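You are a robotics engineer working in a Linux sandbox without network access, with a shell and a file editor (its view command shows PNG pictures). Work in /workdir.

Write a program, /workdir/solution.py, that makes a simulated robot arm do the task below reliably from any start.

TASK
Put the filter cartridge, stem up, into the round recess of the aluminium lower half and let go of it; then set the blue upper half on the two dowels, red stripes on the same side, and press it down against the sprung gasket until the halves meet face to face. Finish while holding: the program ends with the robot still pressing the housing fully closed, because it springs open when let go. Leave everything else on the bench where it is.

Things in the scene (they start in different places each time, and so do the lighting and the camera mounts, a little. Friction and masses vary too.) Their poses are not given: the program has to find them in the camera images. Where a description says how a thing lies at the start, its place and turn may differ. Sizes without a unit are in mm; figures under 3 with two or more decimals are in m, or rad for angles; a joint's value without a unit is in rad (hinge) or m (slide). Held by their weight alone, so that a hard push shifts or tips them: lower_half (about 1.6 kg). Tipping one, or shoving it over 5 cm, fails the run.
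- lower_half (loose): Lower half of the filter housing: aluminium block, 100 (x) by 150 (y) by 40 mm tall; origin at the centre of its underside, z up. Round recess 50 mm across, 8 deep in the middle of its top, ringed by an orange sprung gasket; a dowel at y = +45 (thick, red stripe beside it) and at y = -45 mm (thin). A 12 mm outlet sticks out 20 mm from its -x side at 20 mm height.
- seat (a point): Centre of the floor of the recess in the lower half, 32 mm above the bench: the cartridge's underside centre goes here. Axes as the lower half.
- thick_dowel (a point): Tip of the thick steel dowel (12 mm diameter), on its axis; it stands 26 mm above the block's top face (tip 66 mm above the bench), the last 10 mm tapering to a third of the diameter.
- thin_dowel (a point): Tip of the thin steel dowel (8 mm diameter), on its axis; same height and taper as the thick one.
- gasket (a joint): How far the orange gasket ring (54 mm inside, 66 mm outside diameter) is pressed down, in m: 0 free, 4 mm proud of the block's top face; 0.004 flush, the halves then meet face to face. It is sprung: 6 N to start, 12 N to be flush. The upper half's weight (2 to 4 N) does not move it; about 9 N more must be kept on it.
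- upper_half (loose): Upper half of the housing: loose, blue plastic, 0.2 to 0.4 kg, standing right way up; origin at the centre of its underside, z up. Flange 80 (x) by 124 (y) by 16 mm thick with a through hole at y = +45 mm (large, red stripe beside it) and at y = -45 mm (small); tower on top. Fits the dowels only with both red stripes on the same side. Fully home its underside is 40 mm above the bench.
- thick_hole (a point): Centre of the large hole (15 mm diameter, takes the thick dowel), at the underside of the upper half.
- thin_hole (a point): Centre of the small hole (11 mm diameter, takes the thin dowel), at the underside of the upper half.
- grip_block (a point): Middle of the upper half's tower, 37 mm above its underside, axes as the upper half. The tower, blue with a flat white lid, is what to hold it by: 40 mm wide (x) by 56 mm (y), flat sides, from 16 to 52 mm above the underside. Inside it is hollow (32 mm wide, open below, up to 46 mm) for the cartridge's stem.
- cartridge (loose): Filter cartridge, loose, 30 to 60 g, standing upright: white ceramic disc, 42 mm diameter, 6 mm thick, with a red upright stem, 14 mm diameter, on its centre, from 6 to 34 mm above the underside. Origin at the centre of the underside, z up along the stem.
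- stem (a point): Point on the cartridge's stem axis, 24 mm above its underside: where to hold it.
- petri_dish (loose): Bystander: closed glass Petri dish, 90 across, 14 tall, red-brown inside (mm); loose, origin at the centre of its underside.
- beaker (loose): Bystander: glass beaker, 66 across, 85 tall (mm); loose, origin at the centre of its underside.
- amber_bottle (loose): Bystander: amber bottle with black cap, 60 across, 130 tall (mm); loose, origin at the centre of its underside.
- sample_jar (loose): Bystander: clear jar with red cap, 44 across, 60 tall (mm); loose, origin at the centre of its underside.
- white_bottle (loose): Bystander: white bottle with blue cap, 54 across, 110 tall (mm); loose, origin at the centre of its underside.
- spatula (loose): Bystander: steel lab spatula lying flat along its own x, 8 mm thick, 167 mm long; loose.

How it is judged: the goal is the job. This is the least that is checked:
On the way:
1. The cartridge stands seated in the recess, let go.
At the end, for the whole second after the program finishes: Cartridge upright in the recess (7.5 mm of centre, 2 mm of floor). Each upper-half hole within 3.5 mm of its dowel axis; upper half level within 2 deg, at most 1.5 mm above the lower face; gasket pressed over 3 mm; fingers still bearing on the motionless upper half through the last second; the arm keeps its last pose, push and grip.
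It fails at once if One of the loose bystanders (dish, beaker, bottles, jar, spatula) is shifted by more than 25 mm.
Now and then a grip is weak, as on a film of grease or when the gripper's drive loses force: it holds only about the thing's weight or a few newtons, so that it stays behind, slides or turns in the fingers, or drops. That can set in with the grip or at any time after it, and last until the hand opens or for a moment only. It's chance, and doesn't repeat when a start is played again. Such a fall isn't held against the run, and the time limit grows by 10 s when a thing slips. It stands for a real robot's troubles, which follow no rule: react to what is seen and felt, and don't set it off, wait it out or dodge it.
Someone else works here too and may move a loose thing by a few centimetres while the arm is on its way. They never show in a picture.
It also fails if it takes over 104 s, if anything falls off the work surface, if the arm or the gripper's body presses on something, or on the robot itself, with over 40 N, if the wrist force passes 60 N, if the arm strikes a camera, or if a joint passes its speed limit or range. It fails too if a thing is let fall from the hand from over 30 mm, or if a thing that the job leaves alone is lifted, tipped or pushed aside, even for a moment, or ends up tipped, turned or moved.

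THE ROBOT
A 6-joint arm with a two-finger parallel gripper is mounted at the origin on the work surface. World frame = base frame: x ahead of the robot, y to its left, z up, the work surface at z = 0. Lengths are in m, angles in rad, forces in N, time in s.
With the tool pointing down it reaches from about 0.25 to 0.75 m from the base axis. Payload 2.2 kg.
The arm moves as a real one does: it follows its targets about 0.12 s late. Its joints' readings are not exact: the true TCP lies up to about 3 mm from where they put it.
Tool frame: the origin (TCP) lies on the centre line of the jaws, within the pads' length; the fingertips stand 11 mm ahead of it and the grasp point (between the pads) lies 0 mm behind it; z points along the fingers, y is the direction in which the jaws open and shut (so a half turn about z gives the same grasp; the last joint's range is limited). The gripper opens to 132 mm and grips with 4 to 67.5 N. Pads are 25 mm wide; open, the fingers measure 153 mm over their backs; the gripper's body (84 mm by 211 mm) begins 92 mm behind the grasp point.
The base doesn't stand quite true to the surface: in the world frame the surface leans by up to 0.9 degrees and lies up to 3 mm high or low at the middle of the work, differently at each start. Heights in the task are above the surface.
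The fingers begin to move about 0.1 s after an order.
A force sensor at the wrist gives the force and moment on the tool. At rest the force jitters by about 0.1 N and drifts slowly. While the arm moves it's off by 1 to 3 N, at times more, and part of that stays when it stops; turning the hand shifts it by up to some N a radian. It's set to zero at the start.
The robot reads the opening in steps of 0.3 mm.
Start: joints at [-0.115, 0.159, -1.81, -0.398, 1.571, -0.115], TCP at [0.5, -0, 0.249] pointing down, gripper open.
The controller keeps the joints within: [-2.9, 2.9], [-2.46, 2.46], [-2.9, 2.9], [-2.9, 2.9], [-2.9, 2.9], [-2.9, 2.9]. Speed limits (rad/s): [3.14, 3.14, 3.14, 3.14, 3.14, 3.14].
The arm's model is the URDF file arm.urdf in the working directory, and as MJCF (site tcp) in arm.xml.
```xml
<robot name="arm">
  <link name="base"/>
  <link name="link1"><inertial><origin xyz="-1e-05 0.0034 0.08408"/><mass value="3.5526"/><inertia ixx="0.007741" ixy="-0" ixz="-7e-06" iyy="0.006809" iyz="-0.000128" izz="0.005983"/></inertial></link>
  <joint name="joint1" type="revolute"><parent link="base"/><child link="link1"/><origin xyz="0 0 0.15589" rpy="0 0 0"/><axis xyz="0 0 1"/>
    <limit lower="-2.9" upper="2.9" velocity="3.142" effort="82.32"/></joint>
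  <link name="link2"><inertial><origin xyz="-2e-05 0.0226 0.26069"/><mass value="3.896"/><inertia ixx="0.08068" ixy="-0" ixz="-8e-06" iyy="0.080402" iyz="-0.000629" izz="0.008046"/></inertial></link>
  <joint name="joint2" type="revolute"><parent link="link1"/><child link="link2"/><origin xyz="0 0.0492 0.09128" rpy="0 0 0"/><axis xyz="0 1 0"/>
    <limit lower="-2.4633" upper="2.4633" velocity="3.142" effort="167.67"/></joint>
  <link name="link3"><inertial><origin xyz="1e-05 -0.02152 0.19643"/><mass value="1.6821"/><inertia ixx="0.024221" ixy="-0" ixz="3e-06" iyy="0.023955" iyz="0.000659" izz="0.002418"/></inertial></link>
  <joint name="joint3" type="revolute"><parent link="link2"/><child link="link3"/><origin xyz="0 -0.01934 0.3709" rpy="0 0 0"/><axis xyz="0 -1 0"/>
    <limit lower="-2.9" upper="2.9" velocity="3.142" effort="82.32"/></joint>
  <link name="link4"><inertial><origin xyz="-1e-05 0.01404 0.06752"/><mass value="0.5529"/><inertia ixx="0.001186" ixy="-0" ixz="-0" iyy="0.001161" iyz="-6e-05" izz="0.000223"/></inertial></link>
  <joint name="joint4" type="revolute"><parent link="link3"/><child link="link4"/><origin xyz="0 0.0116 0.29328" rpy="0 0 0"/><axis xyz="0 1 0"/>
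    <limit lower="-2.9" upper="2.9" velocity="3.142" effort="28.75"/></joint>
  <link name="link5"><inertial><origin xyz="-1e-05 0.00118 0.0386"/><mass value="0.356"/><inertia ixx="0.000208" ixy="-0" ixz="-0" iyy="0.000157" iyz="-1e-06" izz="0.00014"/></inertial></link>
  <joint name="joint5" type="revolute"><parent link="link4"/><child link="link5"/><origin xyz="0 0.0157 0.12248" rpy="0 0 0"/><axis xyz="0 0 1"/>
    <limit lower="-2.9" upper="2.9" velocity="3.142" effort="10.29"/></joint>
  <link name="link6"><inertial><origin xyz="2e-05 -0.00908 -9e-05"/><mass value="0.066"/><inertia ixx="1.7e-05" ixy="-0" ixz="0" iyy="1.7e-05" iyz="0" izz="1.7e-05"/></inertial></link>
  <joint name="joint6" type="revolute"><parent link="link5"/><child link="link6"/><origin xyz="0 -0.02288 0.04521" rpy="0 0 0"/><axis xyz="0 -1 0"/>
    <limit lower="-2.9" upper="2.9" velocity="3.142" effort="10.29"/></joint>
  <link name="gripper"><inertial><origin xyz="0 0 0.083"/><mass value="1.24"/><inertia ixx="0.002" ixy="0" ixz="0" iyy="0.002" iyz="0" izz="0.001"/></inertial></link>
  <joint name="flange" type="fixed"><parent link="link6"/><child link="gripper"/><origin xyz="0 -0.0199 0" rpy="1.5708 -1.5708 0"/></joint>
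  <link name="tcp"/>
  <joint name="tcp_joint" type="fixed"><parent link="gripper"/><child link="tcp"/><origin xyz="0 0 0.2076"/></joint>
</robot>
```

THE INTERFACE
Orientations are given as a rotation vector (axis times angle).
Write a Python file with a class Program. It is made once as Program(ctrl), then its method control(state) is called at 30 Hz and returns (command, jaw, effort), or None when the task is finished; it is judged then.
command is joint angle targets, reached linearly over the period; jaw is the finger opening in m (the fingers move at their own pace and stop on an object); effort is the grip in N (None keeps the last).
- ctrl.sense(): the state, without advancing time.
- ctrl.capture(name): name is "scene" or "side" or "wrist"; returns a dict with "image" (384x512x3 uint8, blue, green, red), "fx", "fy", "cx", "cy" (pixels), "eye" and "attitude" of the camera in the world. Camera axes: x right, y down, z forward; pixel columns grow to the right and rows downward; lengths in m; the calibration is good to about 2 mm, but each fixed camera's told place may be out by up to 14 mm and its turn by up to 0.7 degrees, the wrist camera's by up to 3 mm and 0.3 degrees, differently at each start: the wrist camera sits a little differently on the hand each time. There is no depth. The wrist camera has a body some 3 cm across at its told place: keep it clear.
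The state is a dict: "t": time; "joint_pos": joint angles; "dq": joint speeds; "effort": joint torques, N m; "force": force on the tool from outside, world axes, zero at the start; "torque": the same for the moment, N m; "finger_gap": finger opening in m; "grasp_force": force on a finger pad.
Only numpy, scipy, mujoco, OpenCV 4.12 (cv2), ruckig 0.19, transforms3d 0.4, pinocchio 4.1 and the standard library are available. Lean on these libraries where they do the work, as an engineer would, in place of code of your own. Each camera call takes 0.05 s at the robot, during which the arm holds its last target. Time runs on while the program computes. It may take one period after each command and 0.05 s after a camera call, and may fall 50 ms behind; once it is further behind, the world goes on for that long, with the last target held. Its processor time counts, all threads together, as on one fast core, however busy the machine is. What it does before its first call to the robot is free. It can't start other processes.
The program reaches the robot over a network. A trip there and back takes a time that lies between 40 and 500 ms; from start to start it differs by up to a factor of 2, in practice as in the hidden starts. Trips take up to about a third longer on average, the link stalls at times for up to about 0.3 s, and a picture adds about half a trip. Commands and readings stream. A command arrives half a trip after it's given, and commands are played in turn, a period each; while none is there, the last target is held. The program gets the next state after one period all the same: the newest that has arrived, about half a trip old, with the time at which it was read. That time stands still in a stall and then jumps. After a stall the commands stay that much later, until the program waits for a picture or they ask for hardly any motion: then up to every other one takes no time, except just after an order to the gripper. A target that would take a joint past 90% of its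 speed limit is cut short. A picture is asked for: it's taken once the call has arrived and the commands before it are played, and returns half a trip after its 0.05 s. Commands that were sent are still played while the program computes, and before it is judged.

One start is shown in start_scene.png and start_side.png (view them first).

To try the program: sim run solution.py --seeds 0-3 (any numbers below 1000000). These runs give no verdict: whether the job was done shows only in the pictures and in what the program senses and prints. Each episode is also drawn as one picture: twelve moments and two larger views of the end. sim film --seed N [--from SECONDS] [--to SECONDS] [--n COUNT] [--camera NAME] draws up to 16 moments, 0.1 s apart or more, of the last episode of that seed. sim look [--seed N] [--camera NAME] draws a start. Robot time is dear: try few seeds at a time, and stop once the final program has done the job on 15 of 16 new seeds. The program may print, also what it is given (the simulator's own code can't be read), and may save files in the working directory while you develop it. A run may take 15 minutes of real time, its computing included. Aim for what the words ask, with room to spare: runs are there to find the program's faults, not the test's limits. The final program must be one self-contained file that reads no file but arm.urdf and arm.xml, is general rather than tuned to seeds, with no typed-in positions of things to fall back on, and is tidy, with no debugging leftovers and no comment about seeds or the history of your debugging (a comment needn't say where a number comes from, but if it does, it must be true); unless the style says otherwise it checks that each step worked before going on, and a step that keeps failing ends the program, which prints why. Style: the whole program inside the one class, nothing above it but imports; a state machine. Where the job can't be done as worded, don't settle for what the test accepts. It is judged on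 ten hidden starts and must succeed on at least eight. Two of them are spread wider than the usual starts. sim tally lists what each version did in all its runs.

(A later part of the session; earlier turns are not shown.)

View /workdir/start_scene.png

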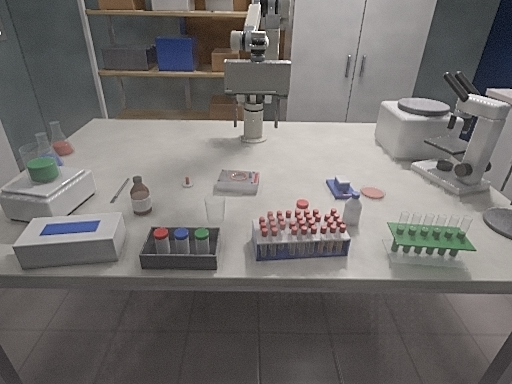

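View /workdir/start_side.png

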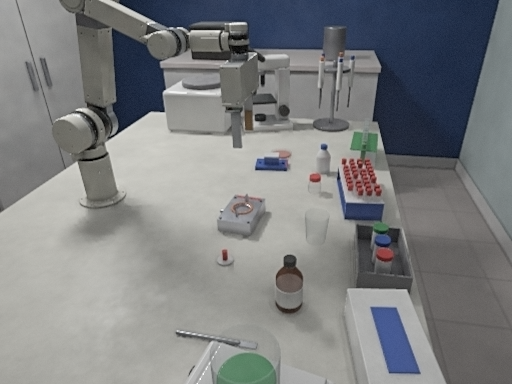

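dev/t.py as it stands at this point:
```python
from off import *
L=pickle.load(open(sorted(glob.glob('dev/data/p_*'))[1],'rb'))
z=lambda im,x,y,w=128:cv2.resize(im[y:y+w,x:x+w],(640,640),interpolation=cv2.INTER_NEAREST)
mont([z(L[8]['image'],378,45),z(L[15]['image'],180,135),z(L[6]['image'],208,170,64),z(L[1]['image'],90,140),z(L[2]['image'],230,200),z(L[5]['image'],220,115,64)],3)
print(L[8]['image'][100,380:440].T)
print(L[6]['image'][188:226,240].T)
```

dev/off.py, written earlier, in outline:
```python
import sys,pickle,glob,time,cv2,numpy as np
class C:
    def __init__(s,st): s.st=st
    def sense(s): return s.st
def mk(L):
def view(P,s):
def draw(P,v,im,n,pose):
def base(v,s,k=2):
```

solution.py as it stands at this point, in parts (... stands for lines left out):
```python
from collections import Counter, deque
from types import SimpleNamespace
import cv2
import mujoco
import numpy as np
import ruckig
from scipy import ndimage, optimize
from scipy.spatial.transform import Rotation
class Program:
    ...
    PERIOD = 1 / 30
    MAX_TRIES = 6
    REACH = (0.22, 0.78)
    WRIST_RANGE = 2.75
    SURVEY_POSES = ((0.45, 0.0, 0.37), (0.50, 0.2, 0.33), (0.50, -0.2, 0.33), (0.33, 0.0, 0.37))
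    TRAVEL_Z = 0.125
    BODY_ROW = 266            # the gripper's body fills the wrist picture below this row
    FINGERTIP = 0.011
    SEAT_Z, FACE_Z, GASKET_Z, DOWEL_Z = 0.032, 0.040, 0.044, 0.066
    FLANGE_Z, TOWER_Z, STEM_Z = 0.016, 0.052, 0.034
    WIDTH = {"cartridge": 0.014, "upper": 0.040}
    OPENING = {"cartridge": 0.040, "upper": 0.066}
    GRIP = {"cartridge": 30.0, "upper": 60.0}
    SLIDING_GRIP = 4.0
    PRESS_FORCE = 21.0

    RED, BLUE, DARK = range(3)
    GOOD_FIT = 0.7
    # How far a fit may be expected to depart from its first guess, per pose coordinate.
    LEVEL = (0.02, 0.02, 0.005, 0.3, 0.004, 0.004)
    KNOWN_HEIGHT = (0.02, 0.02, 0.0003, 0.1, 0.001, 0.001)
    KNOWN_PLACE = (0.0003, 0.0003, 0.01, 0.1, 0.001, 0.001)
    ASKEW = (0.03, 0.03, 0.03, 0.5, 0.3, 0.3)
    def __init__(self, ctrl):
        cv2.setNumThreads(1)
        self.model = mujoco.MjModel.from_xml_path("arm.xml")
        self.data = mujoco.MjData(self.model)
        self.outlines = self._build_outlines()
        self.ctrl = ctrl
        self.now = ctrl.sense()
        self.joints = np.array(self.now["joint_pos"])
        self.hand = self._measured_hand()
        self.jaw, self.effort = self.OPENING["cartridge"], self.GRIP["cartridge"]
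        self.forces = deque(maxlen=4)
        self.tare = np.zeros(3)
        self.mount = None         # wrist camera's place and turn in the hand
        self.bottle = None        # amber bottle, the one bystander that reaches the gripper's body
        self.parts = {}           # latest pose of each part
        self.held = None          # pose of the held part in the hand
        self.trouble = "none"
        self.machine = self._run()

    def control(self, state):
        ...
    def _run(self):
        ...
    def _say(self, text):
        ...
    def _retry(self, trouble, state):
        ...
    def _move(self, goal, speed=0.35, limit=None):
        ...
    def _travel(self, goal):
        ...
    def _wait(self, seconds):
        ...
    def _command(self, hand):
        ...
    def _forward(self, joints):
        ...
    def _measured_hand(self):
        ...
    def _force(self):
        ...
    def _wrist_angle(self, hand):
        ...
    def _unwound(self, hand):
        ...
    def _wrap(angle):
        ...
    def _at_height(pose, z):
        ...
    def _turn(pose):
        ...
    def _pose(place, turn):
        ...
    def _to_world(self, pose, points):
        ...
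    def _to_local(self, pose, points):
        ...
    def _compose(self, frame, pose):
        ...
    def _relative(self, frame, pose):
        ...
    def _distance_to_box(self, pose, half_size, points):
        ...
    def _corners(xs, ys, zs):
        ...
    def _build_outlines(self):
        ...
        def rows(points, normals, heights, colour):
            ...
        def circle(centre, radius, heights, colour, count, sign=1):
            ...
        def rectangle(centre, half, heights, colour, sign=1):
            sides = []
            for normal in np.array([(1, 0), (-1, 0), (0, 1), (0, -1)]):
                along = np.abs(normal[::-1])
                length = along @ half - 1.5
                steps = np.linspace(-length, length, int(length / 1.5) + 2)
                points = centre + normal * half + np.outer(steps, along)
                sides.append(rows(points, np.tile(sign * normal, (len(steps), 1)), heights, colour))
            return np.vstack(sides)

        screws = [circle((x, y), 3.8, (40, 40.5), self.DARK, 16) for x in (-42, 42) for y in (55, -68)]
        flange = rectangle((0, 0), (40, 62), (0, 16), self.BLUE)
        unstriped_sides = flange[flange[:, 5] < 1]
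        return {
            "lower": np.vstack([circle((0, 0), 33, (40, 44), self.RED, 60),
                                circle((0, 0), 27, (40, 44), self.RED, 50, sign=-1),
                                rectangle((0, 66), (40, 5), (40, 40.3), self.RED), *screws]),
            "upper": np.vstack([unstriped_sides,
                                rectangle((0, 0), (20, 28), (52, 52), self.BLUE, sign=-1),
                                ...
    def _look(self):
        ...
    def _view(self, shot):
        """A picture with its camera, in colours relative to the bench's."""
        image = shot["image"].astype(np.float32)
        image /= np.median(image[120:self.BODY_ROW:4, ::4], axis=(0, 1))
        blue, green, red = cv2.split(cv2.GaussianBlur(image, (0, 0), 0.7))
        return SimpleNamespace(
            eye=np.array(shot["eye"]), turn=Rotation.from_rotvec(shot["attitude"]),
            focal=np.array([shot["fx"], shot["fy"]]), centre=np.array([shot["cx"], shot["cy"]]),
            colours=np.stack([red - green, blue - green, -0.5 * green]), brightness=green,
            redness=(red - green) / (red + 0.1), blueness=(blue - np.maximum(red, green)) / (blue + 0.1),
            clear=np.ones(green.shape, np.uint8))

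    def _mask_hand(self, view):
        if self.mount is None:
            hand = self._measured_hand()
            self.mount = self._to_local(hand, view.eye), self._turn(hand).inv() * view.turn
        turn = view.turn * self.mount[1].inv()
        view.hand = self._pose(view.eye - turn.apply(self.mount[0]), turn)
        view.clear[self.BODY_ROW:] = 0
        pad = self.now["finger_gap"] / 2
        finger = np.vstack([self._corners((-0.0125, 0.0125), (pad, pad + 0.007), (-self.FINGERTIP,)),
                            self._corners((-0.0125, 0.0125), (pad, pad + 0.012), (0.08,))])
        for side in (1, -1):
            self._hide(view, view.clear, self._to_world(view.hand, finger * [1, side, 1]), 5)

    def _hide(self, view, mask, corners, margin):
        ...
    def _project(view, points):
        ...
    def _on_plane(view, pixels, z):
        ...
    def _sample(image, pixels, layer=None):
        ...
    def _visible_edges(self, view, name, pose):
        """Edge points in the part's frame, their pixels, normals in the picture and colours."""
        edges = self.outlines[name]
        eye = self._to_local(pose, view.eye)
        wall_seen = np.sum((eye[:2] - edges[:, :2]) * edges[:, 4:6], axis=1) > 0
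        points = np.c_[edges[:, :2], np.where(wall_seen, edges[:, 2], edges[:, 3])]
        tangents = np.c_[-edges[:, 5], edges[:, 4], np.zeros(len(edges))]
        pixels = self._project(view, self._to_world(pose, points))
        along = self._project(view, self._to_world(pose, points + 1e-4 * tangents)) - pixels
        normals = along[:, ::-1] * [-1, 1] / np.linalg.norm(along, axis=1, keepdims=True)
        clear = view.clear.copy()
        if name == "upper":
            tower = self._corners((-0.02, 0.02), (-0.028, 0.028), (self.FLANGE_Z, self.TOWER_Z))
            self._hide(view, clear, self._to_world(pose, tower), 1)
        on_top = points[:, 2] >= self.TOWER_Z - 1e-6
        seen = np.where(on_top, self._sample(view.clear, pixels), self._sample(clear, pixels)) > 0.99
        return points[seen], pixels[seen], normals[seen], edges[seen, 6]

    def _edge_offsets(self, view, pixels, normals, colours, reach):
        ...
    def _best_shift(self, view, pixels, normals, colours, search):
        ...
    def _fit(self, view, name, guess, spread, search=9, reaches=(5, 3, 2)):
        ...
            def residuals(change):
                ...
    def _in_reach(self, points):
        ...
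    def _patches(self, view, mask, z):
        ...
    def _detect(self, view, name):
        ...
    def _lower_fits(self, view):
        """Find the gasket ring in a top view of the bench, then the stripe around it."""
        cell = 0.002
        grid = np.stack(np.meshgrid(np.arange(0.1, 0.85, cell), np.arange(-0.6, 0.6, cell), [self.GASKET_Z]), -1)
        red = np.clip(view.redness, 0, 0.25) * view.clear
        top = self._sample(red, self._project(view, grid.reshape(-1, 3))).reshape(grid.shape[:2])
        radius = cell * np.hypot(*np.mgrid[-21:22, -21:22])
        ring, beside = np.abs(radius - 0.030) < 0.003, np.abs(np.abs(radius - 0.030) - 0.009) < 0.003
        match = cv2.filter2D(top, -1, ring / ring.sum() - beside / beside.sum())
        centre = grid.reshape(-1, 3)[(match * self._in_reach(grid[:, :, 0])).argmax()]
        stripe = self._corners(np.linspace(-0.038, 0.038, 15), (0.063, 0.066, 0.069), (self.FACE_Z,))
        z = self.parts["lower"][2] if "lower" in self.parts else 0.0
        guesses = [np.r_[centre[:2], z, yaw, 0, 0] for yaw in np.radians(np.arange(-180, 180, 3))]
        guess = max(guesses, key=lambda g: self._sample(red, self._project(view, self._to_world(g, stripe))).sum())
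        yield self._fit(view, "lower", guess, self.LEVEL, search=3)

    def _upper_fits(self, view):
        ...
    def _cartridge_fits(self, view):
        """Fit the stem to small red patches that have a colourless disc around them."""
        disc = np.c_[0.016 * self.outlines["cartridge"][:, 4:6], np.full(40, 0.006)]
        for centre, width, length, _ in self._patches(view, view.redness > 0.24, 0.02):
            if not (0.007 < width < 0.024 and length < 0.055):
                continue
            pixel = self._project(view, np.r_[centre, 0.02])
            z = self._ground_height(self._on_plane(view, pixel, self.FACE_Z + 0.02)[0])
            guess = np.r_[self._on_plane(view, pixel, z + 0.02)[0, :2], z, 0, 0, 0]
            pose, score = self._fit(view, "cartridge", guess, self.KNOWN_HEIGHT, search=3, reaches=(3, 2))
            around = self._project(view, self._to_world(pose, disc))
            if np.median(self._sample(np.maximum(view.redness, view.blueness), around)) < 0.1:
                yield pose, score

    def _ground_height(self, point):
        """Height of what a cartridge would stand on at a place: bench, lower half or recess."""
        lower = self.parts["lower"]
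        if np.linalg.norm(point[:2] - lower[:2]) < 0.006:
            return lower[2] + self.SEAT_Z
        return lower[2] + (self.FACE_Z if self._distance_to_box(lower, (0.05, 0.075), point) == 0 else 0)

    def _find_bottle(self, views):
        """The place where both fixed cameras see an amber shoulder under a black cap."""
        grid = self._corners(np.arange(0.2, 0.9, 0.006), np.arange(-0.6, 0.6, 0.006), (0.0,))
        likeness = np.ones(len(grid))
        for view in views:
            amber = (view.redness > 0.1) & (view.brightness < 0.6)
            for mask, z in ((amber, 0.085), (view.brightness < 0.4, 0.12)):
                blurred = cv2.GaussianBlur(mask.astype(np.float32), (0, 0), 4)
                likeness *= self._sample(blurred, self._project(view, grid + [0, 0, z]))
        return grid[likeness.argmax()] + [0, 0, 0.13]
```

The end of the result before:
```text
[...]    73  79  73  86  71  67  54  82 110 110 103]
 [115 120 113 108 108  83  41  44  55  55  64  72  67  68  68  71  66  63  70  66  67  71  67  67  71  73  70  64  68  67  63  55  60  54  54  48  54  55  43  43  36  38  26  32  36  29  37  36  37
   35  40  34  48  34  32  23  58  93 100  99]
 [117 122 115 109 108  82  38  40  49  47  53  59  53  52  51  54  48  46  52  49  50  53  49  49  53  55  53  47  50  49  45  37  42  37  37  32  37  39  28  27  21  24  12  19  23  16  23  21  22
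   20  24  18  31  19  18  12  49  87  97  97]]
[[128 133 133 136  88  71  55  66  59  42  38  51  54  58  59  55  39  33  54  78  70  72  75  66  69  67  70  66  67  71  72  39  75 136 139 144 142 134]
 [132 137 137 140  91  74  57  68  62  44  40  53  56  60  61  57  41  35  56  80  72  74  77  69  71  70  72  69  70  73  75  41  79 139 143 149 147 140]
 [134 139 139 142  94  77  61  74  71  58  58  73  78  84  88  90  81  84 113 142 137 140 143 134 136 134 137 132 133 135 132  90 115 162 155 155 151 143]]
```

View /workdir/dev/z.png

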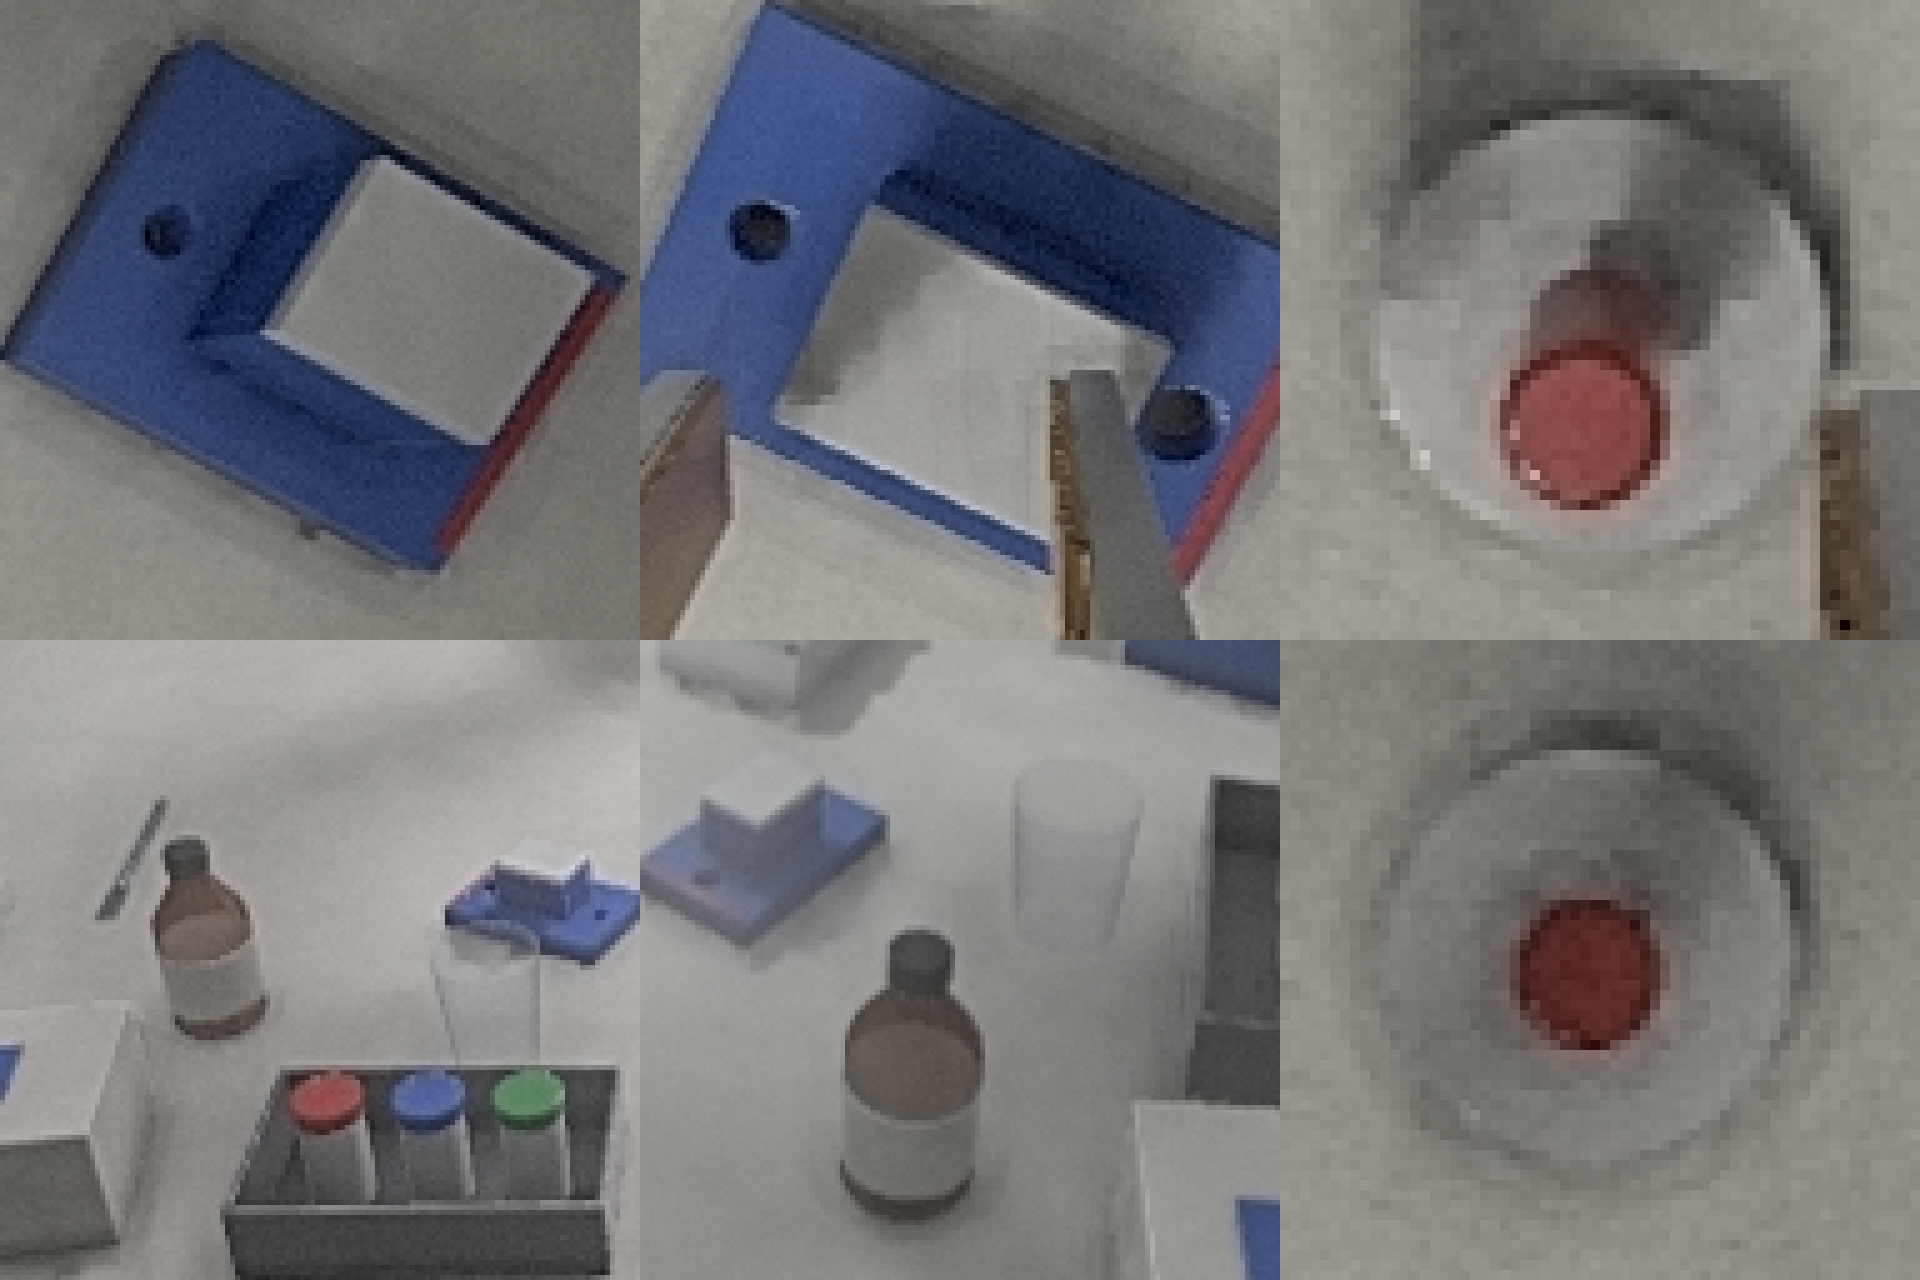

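```bash
cd /workdir; cat > dev/ed.py <<'E'
def edit(*pairs,f='/workdir/solution.py'):
    s=open(f).read()
    for a,b in zip(pairs[::2],pairs[1::2]):
        assert s.count(a)==1,(s.count(a),a)
        s=s.replace(a,b)
    open(f,'w').write(s)
def method(name,new,f='/workdir/solution.py'):
    import re
    s=open(f).read();i=s.index(f'    def {name}(');m=re.search(r'\n\n    (def |@|# --)',s[i:]);j=i+m.start() if m else len(s)-1
    open(f,'w').write(s[:i]+new.strip('\n')+s[j:])
E
cat > dev/t.py <<'E'
from ed import *
edit('RED, BLUE, DARK = range(3)','RED, BLUE, DARK, WHITE = range(4)',
'np.stack([red - green, blue - green, -0.5 * green])','np.stack([red - green, blue - green, -0.5 * green, red - 0.5 * blue])',
'(52, 52), self.BLUE, sign=-1)','(46, 52), self.WHITE)',
'''        points = np.c_[edges[:, :2], np.where(wall_seen, edges[:, 2], edges[:, 3])]
''','''        white = edges[:, 6] == self.WHITE
        points = np.c_[edges[:, :2], np.where(white & (slant > 0), edges[:, 2], edges[:, 3])]
''',
'''        wall_seen = np.sum((eye[:2] - edges[:, :2]) * edges[:, 4:6], axis=1) > 0
''','''        slant = np.sum((eye[:2] - edges[:, :2]) * edges[:, 4:6], axis=1) / eye[2]
''',
'''        on_top = points[:, 2] >= self.TOWER_Z - 1e-6
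        seen = np.where(on_top, self._sample(view.clear, pixels), self._sample(clear, pixels)) > 0.99
''','''        seen = np.where(white, self._sample(view.clear, pixels), self._sample(clear, pixels)) > 0.99
        # Coloured walls turn grey at a glancing angle, so an edge above one is of no use.
        seen &= white | (slant * (edges[:, 3] - edges[:, 2]) < 0.003)
''',
'(pad, pad + 0.012), (0.08,)','(pad, pad + 0.014), (0.08,)',
'''self._patches(view, view.redness > 0.24, 0.02)''','''self._patches(view, view.redness - view.yellowness > 0.17, 0.028)''',
'''            clear=np''','''            yellowness=np.abs(green - blue) / (red + 0.1), clear=np''',
'''np.r_[centre, 0.02])
            z = self._ground_height(self._on_plane(view, pixel, self.FACE_Z + 0.02)[0])
            guess = np.r_[self._on_plane(view, pixel, z + 0.02)[0, :2], z, 0, 0, 0]''','''np.r_[centre, 0.028])
            z = self._ground_height(self._on_plane(view, pixel, self.SEAT_Z + 0.028)[0])
            guess = np.r_[self._on_plane(view, pixel, z + 0.028)[0, :2], z, 0, 0, 0]''',
'search=3, reaches=(3, 2))','search=6, reaches=(3, 2))')
method('_find_bottle','''
    def _find_bottle(self, views):
        """The top of the column that both fixed cameras see as amber under a narrow dark cap."""
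        grid = self._corners(np.arange(0.2, 0.85, 0.006), np.arange(-0.6, 0.6, 0.006), (0.0,))
        likeness = np.ones(len(grid))
        for view in views:
            sideways = view.turn.apply([1, 0, 0])
            amber, grey = (cv2.GaussianBlur(layer, (0, 0), 2) for layer in (view.redness, view.brightness))
            likeness *= np.clip(self._sample(amber, self._project(view, grid + [0, 0, 0.07])), 0, 0.1)
            for z, beside in ((0.12, 0.03), (0.095, 0.05), (0.07, 0.05)):
                left, middle, right = (self._sample(grey, self._project(view, grid + [0, 0, z] + step * sideways))
                                       for step in (-beside, 0, beside))
                likeness *= np.clip(np.minimum(left, right) - middle, 0.02, 0.5)
        return grid[likeness.argmax()] + [0, 0, 0.13]
''')
edit('#STATES\n','''    def survey(self):
        """Find the three parts, roughly, from high above."""
        self.jaw = self.OPENING["cartridge"]
        missing = ["lower", "upper"] + ([] if self.seated else ["cartridge"])
        for place in self.SURVEY_POSES:
            yield from self._travel(np.r_[place, 0, 0, 0])
            view = yield from self._look()
            if self.bottle is None:
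                self.bottle = self._find_bottle([self._view(self.ctrl.capture(name)) for name in ("scene", "side")])
            missing = [name for name in missing if not self._detect(view, name, rough=name == "upper")]
            if not missing:
                return self.find_upper if self.seated else self.find_cartridge
        raise RuntimeError(f"cannot find: {', '.join(missing)}")

    def find_cartridge(self):
        """Look straight down on the stem, which gives its place whatever its height."""
        for _ in range(3):
            expected = self.parts["cartridge"]
            view = yield from self._look_down_on(expected, self._cartridge_yaw(expected))
            if not self._detect(view, "cartridge"):
                return self._retry("the cartridge is not where it was", self.survey)
            if np.linalg.norm(self.parts["cartridge"][:2] - expected[:2]) < 0.012:
                break
        return self.grasp_cartridge

    def grasp_cartridge(self):
        """Get the stem's height from a second, slanted look, then grip it and lift it a little."""
        cartridge = self.parts["cartridge"]
        yield from self._move(np.r_[cartridge[:2], cartridge[2] + 0.065, self.hand[3:]])
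        view = yield from self._look()
        seen, score = self._fit(view, "cartridge", cartridge, self.KNOWN_PLACE, search=6, reaches=(3, 2))
        if score < self.GOOD_FIT or abs(seen[2] - cartridge[2]) > 0.014:
            return self._retry("the cartridge has moved", self.find_cartridge)
        grasp = np.r_[seen[:2], seen[2] + self.STEM_GRIP_Z, self.hand[3:]]
        if not (yield from self._pick("cartridge", seen, grasp)):
            return self.find_cartridge
        return self.carry_cartridge

    def carry_cartridge(self):
        """Bring the cartridge over the recess and line it up by sight."""
        lower = self.parts["lower"]
        yaw = min((self._unwound(np.r_[lower[:3], lower[3] + k * np.pi / 2, 0, 0])[3] for k in range(4)),
                  key=lambda option: abs(option - self.hand[3]))
        over = np.r_[lower[:2], lower[2] + self.CARRY_Z + self.STEM_GRIP_Z, yaw, 0, 0]
        yield from self._move(self._at_height(self.hand, max(over[2], self.hand[2])), self.CARRY_SPEED)
        for _ in range(5):
            if self._holding("cartridge"):
                yield from self._move(over, self.CARRY_SPEED)
            view = yield from self._look()
            if not self._see_held(view, "cartridge"):
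                return self._retry("the cartridge has slipped", self.recover)
            if not self._track_lower(view) and not self._detect(view, "lower"):
                over = np.r_[self._to_world(self.hand, [-0.04, 0, 0.01]), self.hand[3:]]
                continue
            lower = self.parts["lower"]
            offset = lower[:3] + [0, 0, self.CARRY_Z] - self._to_world(self.hand, self.held[:3])
            over = self.hand + np.r_[offset, 0, 0, 0]
            if np.linalg.norm(offset[:2]) < 0.008:
                yield from self._move(over)
                return self.seat_cartridge
        return self._retry("cannot line the cartridge up with the recess", self.recover)

    def seat_cartridge(self):
        """Lower the cartridge until it touches, and let go of it."""
        floor = self.parts["lower"][2] + self.SEAT_Z
        yield from self._move(self._at_height(self.hand, floor + 0.026 - self.held[2]), 0.08, limit=6)
        view = yield from self._look()
        if not self._see_held(view, "cartridge"):
            return self._retry("the cartridge has slipped", self.recover)
        if not self._track_lower(view):
            return self._retry("the lower half has moved", self.carry_cartridge)
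        offset = self.parts["lower"][:2] - self._to_world(self.hand, self.held[:3])[:2]
        yield from self._move(self.hand + np.r_[offset, 0, 0, 0, 0])
        yield from self._feel_down(floor - self.held[2])
        yield from self._let_go(0.028)
        return self.check_cartridge

    def check_cartridge(self):
        """See from above that the cartridge stands in the recess."""
        view = yield from self._look_down_on(self.parts["lower"], self.hand[3])
        if not (self._detect(view, "lower") and self._detect(view, "cartridge")):
            return self._retry("the cartridge is not in the recess", self.survey)
        off_centre = np.linalg.norm(self.parts["cartridge"][:2] - self.parts["lower"][:2])
        if off_centre > 0.0045:
            return self._retry("the cartridge is not seated", self.find_cartridge)
        self._say(f"cartridge seated, {1000 * off_centre:.1f} mm off centre")
        self.seated = True
        return self.find_upper

    def find_upper(self):
        """Look straight down on the upper half for its full pose, stripe included."""
        self.jaw = self.OPENING["upper"]
        for _ in range(3):
            expected = self.parts["upper"]
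            view = yield from self._look_down_on(expected, self._upper_grasp(expected)[3])
            if not self._detect(view, "upper", rough=True):
                return self._retry("the upper half is not where it was", self.survey)
            if np.linalg.norm(self.parts["upper"][:2] - expected[:2]) < 0.02:
                break
        return self.grasp_upper

    def grasp_upper(self):
        """Check the pose from just above the tower, then grip it and lift it a little."""
        upper = self.parts["upper"]
        grasp = self._upper_grasp(upper)
        yield from self._travel(np.r_[self._to_world(upper, [0, 0, self.TOWER_Z + 0.035]), grasp[3:]])
        view = yield from self._look()
        seen, score = self._fit(view, "upper", upper, self.LEVEL)
        if score < self.GOOD_FIT:
            return self._retry("the upper half has moved", self.find_upper)
        grasp[:4] += (seen - upper)[:4]
        if not (yield from self._pick("upper", seen, grasp)):
            return self.find_upper
        return self.carry_upper

    def carry_upper(self):
        """Bring the upper half over the dowels and line it up by sight."""
        over = self._hand_over_dowels(self.CARRY_Z)
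        yield from self._move(self._at_height(self.hand, max(over[2], self.hand[2])), self.CARRY_SPEED)
        for _ in range(7):
            if self._holding("upper"):
                yield from self._move(over, self.CARRY_SPEED)
            view = yield from self._look()
            if not self._see_held(view, "upper"):
                return self._retry("the upper half has slipped", self.recover)
            if not self._track_lower(view) and not self._detect(view, "lower"):
                over = np.r_[self._to_world(self.hand, [-0.05, 0, 0.015]), self.hand[3:]]
                continue
            over = self._hand_over_dowels(self.DOWEL_Z + 0.008)
            if np.linalg.norm(over[:2] - self.hand[:2]) > 0.01:
                over = self._hand_over_dowels(self.CARRY_Z)
            elif np.linalg.norm(over[:3] - self.hand[:3]) < 0.002:
                yield from self._move(over)
                return self.engage_dowels
        return self._retry("cannot line the upper half up with the dowels", self.recover)

    def engage_dowels(self):
        """Slide the upper half down the dowels, giving way sideways, until the gasket pushes back."""
        on_gasket = self._hand_over_dowels(self.GASKET_Z)[2]
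        while self._force()[2] < 6 and self.hand[2] > on_gasket - 0.003:
            if not self._holding("upper"):
                return self._retry("the upper half has slipped", self.recover)
            self._comply(-0.011 if self.hand[2] > on_gasket + 0.002 else -0.005)
            yield
        if self._measured_hand()[2] > on_gasket + 0.005:
            return self._retry("the upper half stops short of the gasket", self.carry_upper)
        return self.press

    def press(self):
        """Press with a light grip, so that the flange lies flat and the fingertips bear on it."""
        self.effort = self.SLIDING_GRIP
        on_flange = self.parts["lower"][2] + self.FACE_Z + self.FLANGE_Z + self.FINGERTIP
        steady, deadline = 0, self.now["t"] + 20
        while steady < 0.7:
            if self.now["t"] > deadline or self.hand[2] < on_flange - 0.015:
                return self._retry("the pressing force does not build up", self.recover)
            lacking = self.PRESS_FORCE - self._force()[2]
            steady = steady + self.PERIOD if abs(lacking) < 2.5 else 0
            self._comply(np.clip(0.00015 * lacking, -0.004, 0.004) * -1)
            yield
        return self.check_closed

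    def check_closed(self):
        """See that the halves are lined up and meet while the force is on."""
        view = yield from self._look()
        if self._see_held(view, "upper") and self._track_lower(view):
            fit = self._relative(self.parts["lower"], self.parts["upper"])
            self._say(f"closed {fit * [1e3, 1e3, 1e3, 57.3, 57.3, 57.3]} {self._force()}")
        return None

    def recover(self):
        """Put down whatever is still in the hand and start again from a survey."""
        yield from self._let_go(0.07)
        return self.survey

    # ---------------------------------------------------------------- handling

    def _look_down_on(self, part, yaw):
        goal = self._unwound(np.r_[part[:2], self.TRAVEL_Z + max(part[2] - 0.01, 0), yaw, 0, 0])
        goal[:2] -= self._turn(goal).apply(self.mount[0])[:2]
        goal[:2] *= np.clip(np.hypot(*goal[:2]), 0.28, 0.77) / np.hypot(*goal[:2])
        base = self._wrist_angle(goal)[1]
        goal[3] = np.clip(goal[3], base - self.WRIST_RANGE, base + self.WRIST_RANGE)
        yield from self._travel(goal)
        return (yield from self._look())

    def _bottle_clearance(self, hand):
        return self._distance_to_box(hand, (0.042, 0.106), self.bottle)

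    def _cartridge_yaw(self, cartridge):
        """The least turned hand that keeps its fingers off the halves and its body off the bottle."""
        fingers = self._corners((-0.013, 0.013), (-0.032, 0.032), (0.0,))

        def merit(yaw):
            hand = np.r_[cartridge[:3], yaw, 0, 0]
            backs = self._to_world(hand, fingers)
            return (min(self._distance_to_box(self.parts["lower"], (0.055, 0.075), backs), 0.015)
                    + min(self._distance_to_box(self.parts["lower"], (0.07, 0.02), backs), 0.01)
                    + min(self._distance_to_box(self.parts["upper"], (0.04, 0.062), backs), 0.015)
                    + min(self._bottle_clearance(hand), 0.06) - 0.001 * abs(yaw))

        return max(np.radians(np.arange(-90, 91, 15)), key=merit)

    def _upper_grasp(self, upper):
        """The hand pose on the tower, with the camera over the stripe if the wrist allows it."""
        lower = self.parts["lower"]
        for side in (np.pi / 2, -np.pi / 2):
            grasp, placed = (self._compose(part, np.r_[0, 0, self.TOWER_GRIP_Z, side, 0, 0]) for part in (upper, lower))
            if max(abs(self._wrist_angle(hand)[0]) for hand in (grasp, placed)) < self.WRIST_RANGE:
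                break
        if self._bottle_clearance(grasp) < 0.04:
            grasp[2] += 0.012
        return self._unwound(grasp)

    def _hand_over_dowels(self, height):
        """The hand pose that holds the upper half over the dowels, its underside at a height."""
        goal = self.parts["lower"] + [0, 0, height, 0, 0, 0]
        return self._unwound(self._compose(goal, self._relative(self.held, np.zeros(6))))

    def _pick(self, name, pose, grasp):
        """Come down around a part, grip it and see that it follows a short lift."""
        above = self.hand.copy()
        self.jaw, self.tare = self.OPENING[name], np.mean(self.forces, axis=0)
        trouble = f"the fingers met something on the way to the {name}"
        if (yield from self._move(grasp, 0.07, limit=8)):
            view = yield from self._look()
            seen, score = self._fit(view, name, pose, self.KNOWN_HEIGHT, search=6, reaches=(3, 2))
            trouble = f"the {name} has moved"
            if score >= self.GOOD_FIT and np.linalg.norm(seen[:2] - pose[:2]) < 0.003:
                self.parts[name], self.held = seen, self._relative(view.hand, seen)
                self.jaw, self.effort = 0.0, self.GRIP[name]
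                yield from self._wait_for(lambda: self.now["finger_gap"] < self.WIDTH[name] + 0.002)
                yield from self._wait(0.15)
                yield from self._move(self.hand + [0, 0, 0.012, 0, 0, 0], 0.05)
                view = yield from self._look()
                trouble = f"the {name} did not come along"
                if self._see_held(view, name) and self.parts[name][2] > seen[2] + 0.008:
                    return True
                yield from self._move(grasp, 0.02, limit=8)
                yield from self._let_go(self.OPENING[name])
        yield from self._move(above)
        return self._retry(trouble, False)

    def _holding(self, name):
        return abs(self.now["finger_gap"] - self.WIDTH[name]) < 0.004

    def _see_held(self, view, name):
        """Measure the part in the hand and mask it out of the picture. False if it isn't there."""
        if not self._holding(name):
            return False
        expected = self._compose(view.hand, self.held)
        seen, score = self._fit(view, name, expected, self.LEVEL if name == "upper" else self.KNOWN_HEIGHT)
        if score < self.GOOD_FIT:
            return False
        self.parts[name], self.held = seen, self._relative(view.hand, seen)
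        self._hide(view, view.clear, self._to_world(seen, self.hulls[name]), 2)
        return True

    def _track_lower(self, view):
        """Refine the lower half's pose from what shows of it. False if it isn't where it was."""
        seen, score = self._fit(view, "lower", self.parts["lower"], self.KNOWN_HEIGHT)
        if score >= 0.8:
            self.parts["lower"] = seen
        return score >= 0.8

    def _feel_down(self, expected_z):
        """Lower the hand until it meets resistance, creeping near the expected height."""
        self.tare = np.mean(self.forces, axis=0)
        while self._force()[2] < 3 and self.hand[2] > expected_z - 0.008:
            speed = 0.015 if self.hand[2] > expected_z + 0.004 else 0.005
            self._command(self.hand - [0, 0, speed * self.PERIOD, 0, 0, 0])
            yield
        self._command(self._at_height(self.hand, self._measured_hand()[2]))

    def _comply(self, climb):
        """One step up or down at a speed, giving way to sideways force."""
        push = self._force()[:2]
        drift = np.clip(0.0003 * (push - np.clip(push, -1.5, 1.5)), -0.004, 0.004)
        self._command(self.hand + np.r_[drift, climb, 0, 0, 0] * self.PERIOD)

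    def _let_go(self, opening):
        self.jaw, self.held = opening, None
        yield from self._wait_for(lambda: self.now["finger_gap"] > opening - 0.004)

    def _wait_for(self, condition, timeout=2.0):
        for _ in self._wait(timeout):
            if condition():
                return
            yield

''',
'''        self.trouble = "none"
''','''        self.seated = False
        self.trouble = "none"
''',
'''        self.ctrl = ctrl
''','''        rim = self.outlines["cartridge"][:, 4:6]
        self.hulls = {"upper": self._corners((-0.04, 0.04), (-0.062, 0.062), (0.0, self.FLANGE_Z)),
                      "cartridge": np.c_[0.021 * rim, np.full(len(rim), 0.003)]}
        self.ctrl = ctrl
''',
'''    WIDTH = {''','''    STEM_GRIP_Z, TOWER_GRIP_Z = 0.025, 0.033
    CARRY_Z, CARRY_SPEED = 0.092, 0.25
    WIDTH = {''',
'''    def engage_dowels(self):
        """Slide the upper half down the dowels, giving way sideways, until the gasket pushes back."""
''','''    def engage_dowels(self):
        """Slide the upper half down the dowels, giving way sideways, until the gasket pushes back."""
        self.tare = np.mean(self.forces, axis=0)
''',
'''        lower = self.parts["lower"]
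        if np.linalg.norm(point''','''        lower = self.parts.get("lower", np.zeros(6))
        if np.linalg.norm(point''')
method('_detect','''
    def _detect(self, view, name, rough=False):
        """Search a whole picture for a part and note its pose. Returns whether it was found."""
        search = {"lower": self._lower_fits, "upper": self._upper_fits, "cartridge": self._cartridge_fits}
        pose, score = max(search[name](view), key=lambda fit: fit[1], default=(None, 0.0))
        found = score >= (0.5 if rough else self.GOOD_FIT)
        if found:
            self.parts[name] = pose
        return found
''')
E
python dev/t.py; python dev/off.py
```

```text
bottle [ 0.71 -0.31  0.13] 0.03975629806518555
0 start lower [ 453.48 -104.16    0.24   12.65   -0.04    0.  ] [0.87] 0.04
0 start upper [450.93 378.69  -2.57 238.63  -0.03   0.  ] [0.84 0.35] 0.02
0 start cartridge [ 445.52 -353.88    0.24   -0.     -0.      0.  ] [1. 0.] 0.01
3 survey lower [ 453.6  -104.37    1.3    12.76   -0.01    0.01] [0.96] 0.04
3 survey upper [450.91 383.52  -6.73 237.15  -0.06   0.06] [0.83 0.45] 0.02
3 survey cartridge [ 445.96 -352.59    1.3    -0.     -0.      0.  ] [1.] 0.01
bottle [ 0.72 -0.37  0.13] 0.03662419319152832
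0 start lower [550.92  61.7   -0.98 -15.96   0.05   0.  ] [1.] 0.03
0 start upper [ 592.63 -171.9    -2.11  154.42    0.21    0.2 ] [1.   0.71] 0.03
0 start cartridge [395.58 196.01  -0.98  -0.     0.     0.  ] [0.68] 0.01
3 survey lower [550.26  62.02  -0.61 -15.91   0.01   0.01] [1.] 0.03
3 survey upper [ 591.69 -171.29   -0.06  154.45    0.07    0.15] [1.   0.73] 0.03
3 survey cartridge [394.74 195.27  -0.61   0.     0.     0.  ] [1.] 0.01
4 cart lower [552.45  61.19  -1.68 -15.73  -0.02   0.03] [1.] 0.03
4 cart cartridge [396.61 194.07  -1.7    0.    -0.    -0.  ] [1. 0.] 0.01
5 cart cartridge [396.69 194.06  -1.71  -0.    -0.    -0.  ] [1.] 0.0
6 cart lower [551.19  65.6    4.24  -4.68   0.04   0.01] [0.51] 0.03
6 cart cartridge [396.02 194.19  -1.69  -0.    -0.     0.  ] [1.   0.58] 0.01
7 cart cartridge [395.48 189.68  -1.69   0.     0.     0.  ] [1.] 0.0
8 lower lower [551.51  61.43  -1.89 -15.94   0.02  -0.  ] [1.] 0.03
8 lower upper [ 594.13 -174.5    -5.02  154.83    0.03    0.13] [1.   0.59] 0.02
9 lower lower [551.78  61.42  -1.7  -15.92   0.06   0.  ] [1.] 0.03
9 lower upper [ 594.8  -177.68   -8.44  154.93    0.04    0.11] [1.   0.45] 0.02
10 lower lower [551.94  61.23  -1.82 -15.88   0.09  -0.11] [1.] 0.03
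10 lower upper [ 593.62 -172.35   -2.16  154.62    0.2     0.21] [0.99 0.65] 0.02
11 lower lower [550.61  57.13  -3.21 -15.85   0.11  -0.03] [1.] 0.03
11 lower cartridge [390.92 191.41  -3.2    0.     0.    -0.  ] [1.] 0.01
12 lower lower [555.78  60.63  -4.69  -7.16  -0.     0.01] [0.7] 0.03
12 lower cartridge [547.39  73.21  36.79  -0.    -0.    -0.  ] [0.4 0.  0. ] 0.01
13 upper lower [550.84  61.98  -0.21 -16.01   0.24   0.03] [0.91] 0.03
13 upper upper [ 592.74 -172.2    -4.18  154.25    0.14    0.2 ] [1.   0.71] 0.03
13 upper cartridge [541.05  56.33  39.79   0.     0.    -0.  ] [0.48] 0.01
14 upper lower [ 551.36   62.01   -1.48 -121.04    0.02    0.  ] [0.46] 0.03
14 upper upper [ 593.03 -172.33   -3.95  154.27    0.23    0.28] [1.   0.72] 0.03
15 upper upper [ 593.15 -172.68   -3.4   154.3     0.12    0.08] [1.   0.75] 0.03
16 upper upper [ 592.   -176.61   -2.77  154.58    0.18    0.12] [1.   0.65] 0.03
```

```bash
cd /workdir; cat > dev/t.py <<'E'
from ed import *
edit('''        white = edges[:, 6] == self.WHITE
''','''        white, low_wall = edges[:, 6] == self.WHITE, edges[:, 3] - edges[:, 2] < 0.01
''','np.where(white & (slant > 0)','np.where(low_wall & (slant > 0)',
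'seen &= white | (','seen &= low_wall | (','# Coloured walls turn grey at a glancing angle, so an edge above one is of no use.','# Tall walls turn grey at a glancing angle, so the edge above one in view is of no use.',
'''        yield self._fit(view, "lower", guess, self.LEVEL, search=3)''','''        for turn in (0, -0.14, 0.14):
            yield self._fit(view, "lower", guess + [0, 0, 0, turn, 0, 0], self.LEVEL, search=3)''')
E
python dev/t.py
cat > dev/tail.py <<'E'


import pickle, time
np.set_printoptions(precision=2, suppress=True, linewidth=200)
Base = Program
class Program(Base):
    def __init__(s, ctrl):
        s.views, s.ticks, s.fits, s.tag, s.said = [], [], [], '', []
        outer = s
        class C:
            def sense(c): return ctrl.sense()
            def capture(c, n):
                v = dict(ctrl.capture(n)); v.update(tag=outer.tag, state=ctrl.sense()); outer.views.append(v); return v
        super().__init__(C())
    def _say(s, t):
        s.tag = t; s.said.append((s.now['t'], len(s.views), t)); super()._say(f"#{len(s.views)} {t}")
    def _fit(s, view, name, guess, *a, **k):
        r = super()._fit(view, name, guess, *a, **k); s.fits.append((len(s.views) - 1, name, np.array(guess), *r)); return r
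    def control(s, st):
        r = None
        try:
            r = super().control(st)
            s.ticks.append((st, s.hand.copy(), s.tare.copy(), s.tag))
        finally:
            if r is None or (st['t'] > 100 and len(s.ticks) % 60 == 0):
                pickle.dump(dict(views=s.views, ticks=s.ticks, fits=s.fits, said=s.said), open('dev/data/r_SEED.pkl', 'wb'))
        return r
E
cat > dev/run.sh <<'E'
#!/bin/bash
cd /workdir
for s in "$@"; do (cat solution.py dev/tail.py $EXTRA | sed "s/r_SEED/r_$s/" > dev/run_$s.py; sim run dev/run_$s.py --seeds $s > dev/out_$s.txt 2>&1; rm dev/run_$s.py) ; cat dev/out_$s.txt; done
E
cat > dev/log.py <<'E'
from off import *
D=pickle.load(open(f'dev/data/r_{sys.argv[1]}.pkl','rb'));P=mk(D['views'])
if len(sys.argv)==2:
    for i,n,g,p,sc in D['fits']: print(i,D['views'][i]['tag'][:18],round(D['views'][i]['state']['t'],1),n,p*U,round(sc,2),'d',((p-g)*U)[:4].round(1))
else:
    a,b,k=map(float,sys.argv[2:5])
    for st,h,tare,tag in [t for t in D['ticks'] if a<=t[0]['t']<=b][::int(k)]:
        P.now=st;m=P._measured_hand();print(f"{st['t']:.2f}",tag[:10],h[:3]*1e3,(m-h)[:3]*1e3,'F',(st['force']-tare).round(1),'T',st['torque'],f"gap {st['finger_gap']*1e3:.1f} g {st['grasp_force']:.1f}")
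E
chmod +x dev/run.sh; time dev/run.sh 10; python dev/log.py 10
```

```text
seed 10: ran (50.94 s, 0.14 s of it while the program computed)
  peaks (forces smoothed over 0.04 s; joint_speed as a share of its limit): {'wrist_N': 12.22, 'joint_speed': 0.45}
  printed:
    [  0.0 s] #0 survey
    [  1.4 s] #3 find_cartridge
    [  3.9 s] #4 grasp_cartridge
    [  9.8 s] #7 the cartridge did not come along
    [  9.8 s] #7 find_cartridge
    [ 11.8 s] #8 grasp_cartridge
    [ 17.7 s] #11 the cartridge did not come along
    [ 17.7 s] #11 find_cartridge
    [ 19.7 s] #12 grasp_cartridge
    [ 25.6 s] #15 the cartridge did not come along
    [ 25.6 s] #15 find_cartridge
    [ 27.6 s] #16 grasp_cartridge
    [ 33.6 s] #19 the cartridge did not come along
    [ 33.6 s] #19 find_cartridge
    [ 35.6 s] #20 grasp_cartridge
    [ 41.5 s] #23 the cartridge did not come along
    [ 41.5 s] #23 find_cartridge
    [ 43.6 s] #24 grasp_cartridge
    [ 49.5 s] #27 the cartridge did not come along
    [ 49.5 s] #27 giving up in find_cartridge: too many tries, last trouble: the cartridge did not come along
seed 10 drawn, picture: /workdir/pics/film_5_10.png
1 run
2 survey 1.9 lower [550.32  62.02  -0.55 -15.95  -0.     0.02] 1.0 d [ 0.3  0.  -0.6 -0.9]
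2 survey 1.9 lower [550.3   62.01  -0.31 -15.94  -0.     0.01] 1.0 d [ 0.3  0.  -0.3  7.1]
2 survey 1.9 lower [550.3   61.95  -0.08 -15.96  -0.     0.02] 1.0 d [ 0.3 -0.1 -0.1 -9. ]
2 survey 1.9 upper [ 591.68 -171.21    0.07  154.52    0.05    0.15] 1.0 d [-0.7 -1.7  0.1  0.3]
2 survey 1.9 upper [ 593.81 -165.81    1.55  334.39    0.08    0.13] 0.73 d [1.5 3.7 1.5 0.1]
2 survey 1.9 cartridge [394.82 195.11  -0.55   0.     0.    -0.  ] 1.0 d [-1.2  1.  -0.   0. ]
3 find_cartridge 3.9 cartridge [396.97 194.01  -0.58  -0.    -0.     0.  ] 1.0 d [-0.2  0.1 -0.  -0. ]
3 find_cartridge 3.9 cartridge [492.86 426.39  -0.55   0.     0.     0.  ] 0.0 d [0. 0. 0. 0.]
4 grasp_cartridge 5.2 cartridge [396.93 193.96   0.89  -0.     0.    -0.  ] 1.0 d [-0.  -0.1  1.5 -0. ]
5 grasp_cartridge 6.5 cartridge [396.75 194.11   0.88  -0.     0.    -0.  ] 1.0 d [-0.2  0.1 -0.  -0. ]
6 grasp_cartridge 8.0 cartridge [395.57 193.71  12.52  -0.    -0.03   0.09] 0.0 d [0. 0. 0. 0.]
7 find_cartridge 11.8 cartridge [397.64 196.16  -0.58   0.    -0.     0.  ] 1.0 d [-0.  -0.3 -0.   0. ]
7 find_cartridge 11.8 cartridge [493.33 424.97  -0.55   0.     0.     0.  ] 0.0 d [0. 0. 0. 0.]
8 grasp_cartridge 13.1 cartridge [397.6  196.13   0.73  -0.     0.    -0.  ] 1.0 d [-0.  -0.   1.3 -0. ]
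9 grasp_cartridge 14.5 cartridge [397.47 196.24   0.73  -0.     0.    -0.  ] 1.0 d [-0.1  0.1 -0.   0. ]
10 grasp_cartridge 16.0 cartridge [396.33 195.85  12.44  -0.    -0.03   0.08] 0.0 d [0. 0. 0. 0.]
11 find_cartridge 19.7 cartridge [401.02 199.73  -0.58  -0.    -0.     0.  ] 1.0 d [ 0.1  0.3 -0.  -0. ]
11 find_cartridge 19.7 cartridge [493.45 426.11  -0.55   0.     0.     0.  ] 0.0 d [0. 0. 0. 0.]
12 grasp_cartridge 21.0 cartridge [400.98 199.68   0.48   0.     0.    -0.  ] 1.0 d [-0.  -0.   1.1  0. ]
13 grasp_cartridge 22.4 cartridge [400.81 199.77   0.47   0.     0.    -0.  ] 1.0 d [-0.2  0.1 -0.  -0. ]
14 grasp_cartridge 23.9 cartridge [399.62 199.35  12.14   0.    -0.03   0.09] 0.0 d [0. 0. 0. 0.]
15 find_cartridge 27.6 cartridge [401.78 202.26  -0.58   0.    -0.     0.  ] 1.0 d [-0.   0.3 -0.   0. ]
15 find_cartridge 27.6 cartridge [494.51 428.33  -0.55   0.     0.     0.  ] 0.0 d [0. 0. 0. 0.]
16 grasp_cartridge 29.0 cartridge [401.75 202.25   0.59  -0.     0.    -0.  ] 1.0 d [-0.  -0.   1.2 -0. ]
17 grasp_cartridge 30.3 cartridge [401.55 202.39   0.58   0.    -0.    -0.  ] 1.0 d [-0.2  0.1 -0.   0. ]
18 grasp_cartridge 31.8 cartridge [400.37 201.97  12.26   0.    -0.03   0.09] 0.0 d [0. 0. 0. 0.]
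19 find_cartridge 35.6 cartridge [402.57 204.85  -0.58  -0.    -0.     0.  ] 1.0 d [-0.1  0.3 -0.  -0. ]
19 find_cartridge 35.6 cartridge [489.52 431.22  -0.55  -0.    -0.    -0.  ] 0.0 d [-4.9  1.6  0.  -0. ]
20 grasp_cartridge 36.9 cartridge [402.53 204.81   0.69   0.     0.    -0.  ] 1.0 d [-0.  -0.   1.3  0. ]
21 grasp_cartridge 38.3 cartridge [402.37 204.88   0.68  -0.     0.    -0.  ] 1.0 d [-0.2  0.1 -0.  -0. ]
22 grasp_cartridge 39.8 cartridge [401.2  204.44  12.36  -0.    -0.04   0.09] 0.0 d [0. 0. 0. 0.]
23 find_cartridge 43.6 cartridge [403.35 207.58  -0.58   0.    -0.     0.  ] 1.0 d [-0.1  0.1 -0.   0. ]
24 grasp_cartridge 44.9 cartridge [403.3  207.48   0.83  -0.     0.    -0.  ] 1.0 d [-0.1 -0.1  1.4 -0. ]
25 grasp_cartridge 46.2 cartridge [403.2  207.53   0.83   0.     0.    -0.  ] 1.0 d [-0.1  0.  -0.   0. ]
26 grasp_cartridge 47.8 cartridge [402.16 206.81  12.47  -0.04  -0.03   0.09] 0.0 d [0. 0. 0. 0.]

real	0m40.657s
user	0m0.029s
sys	0m0.013s
```

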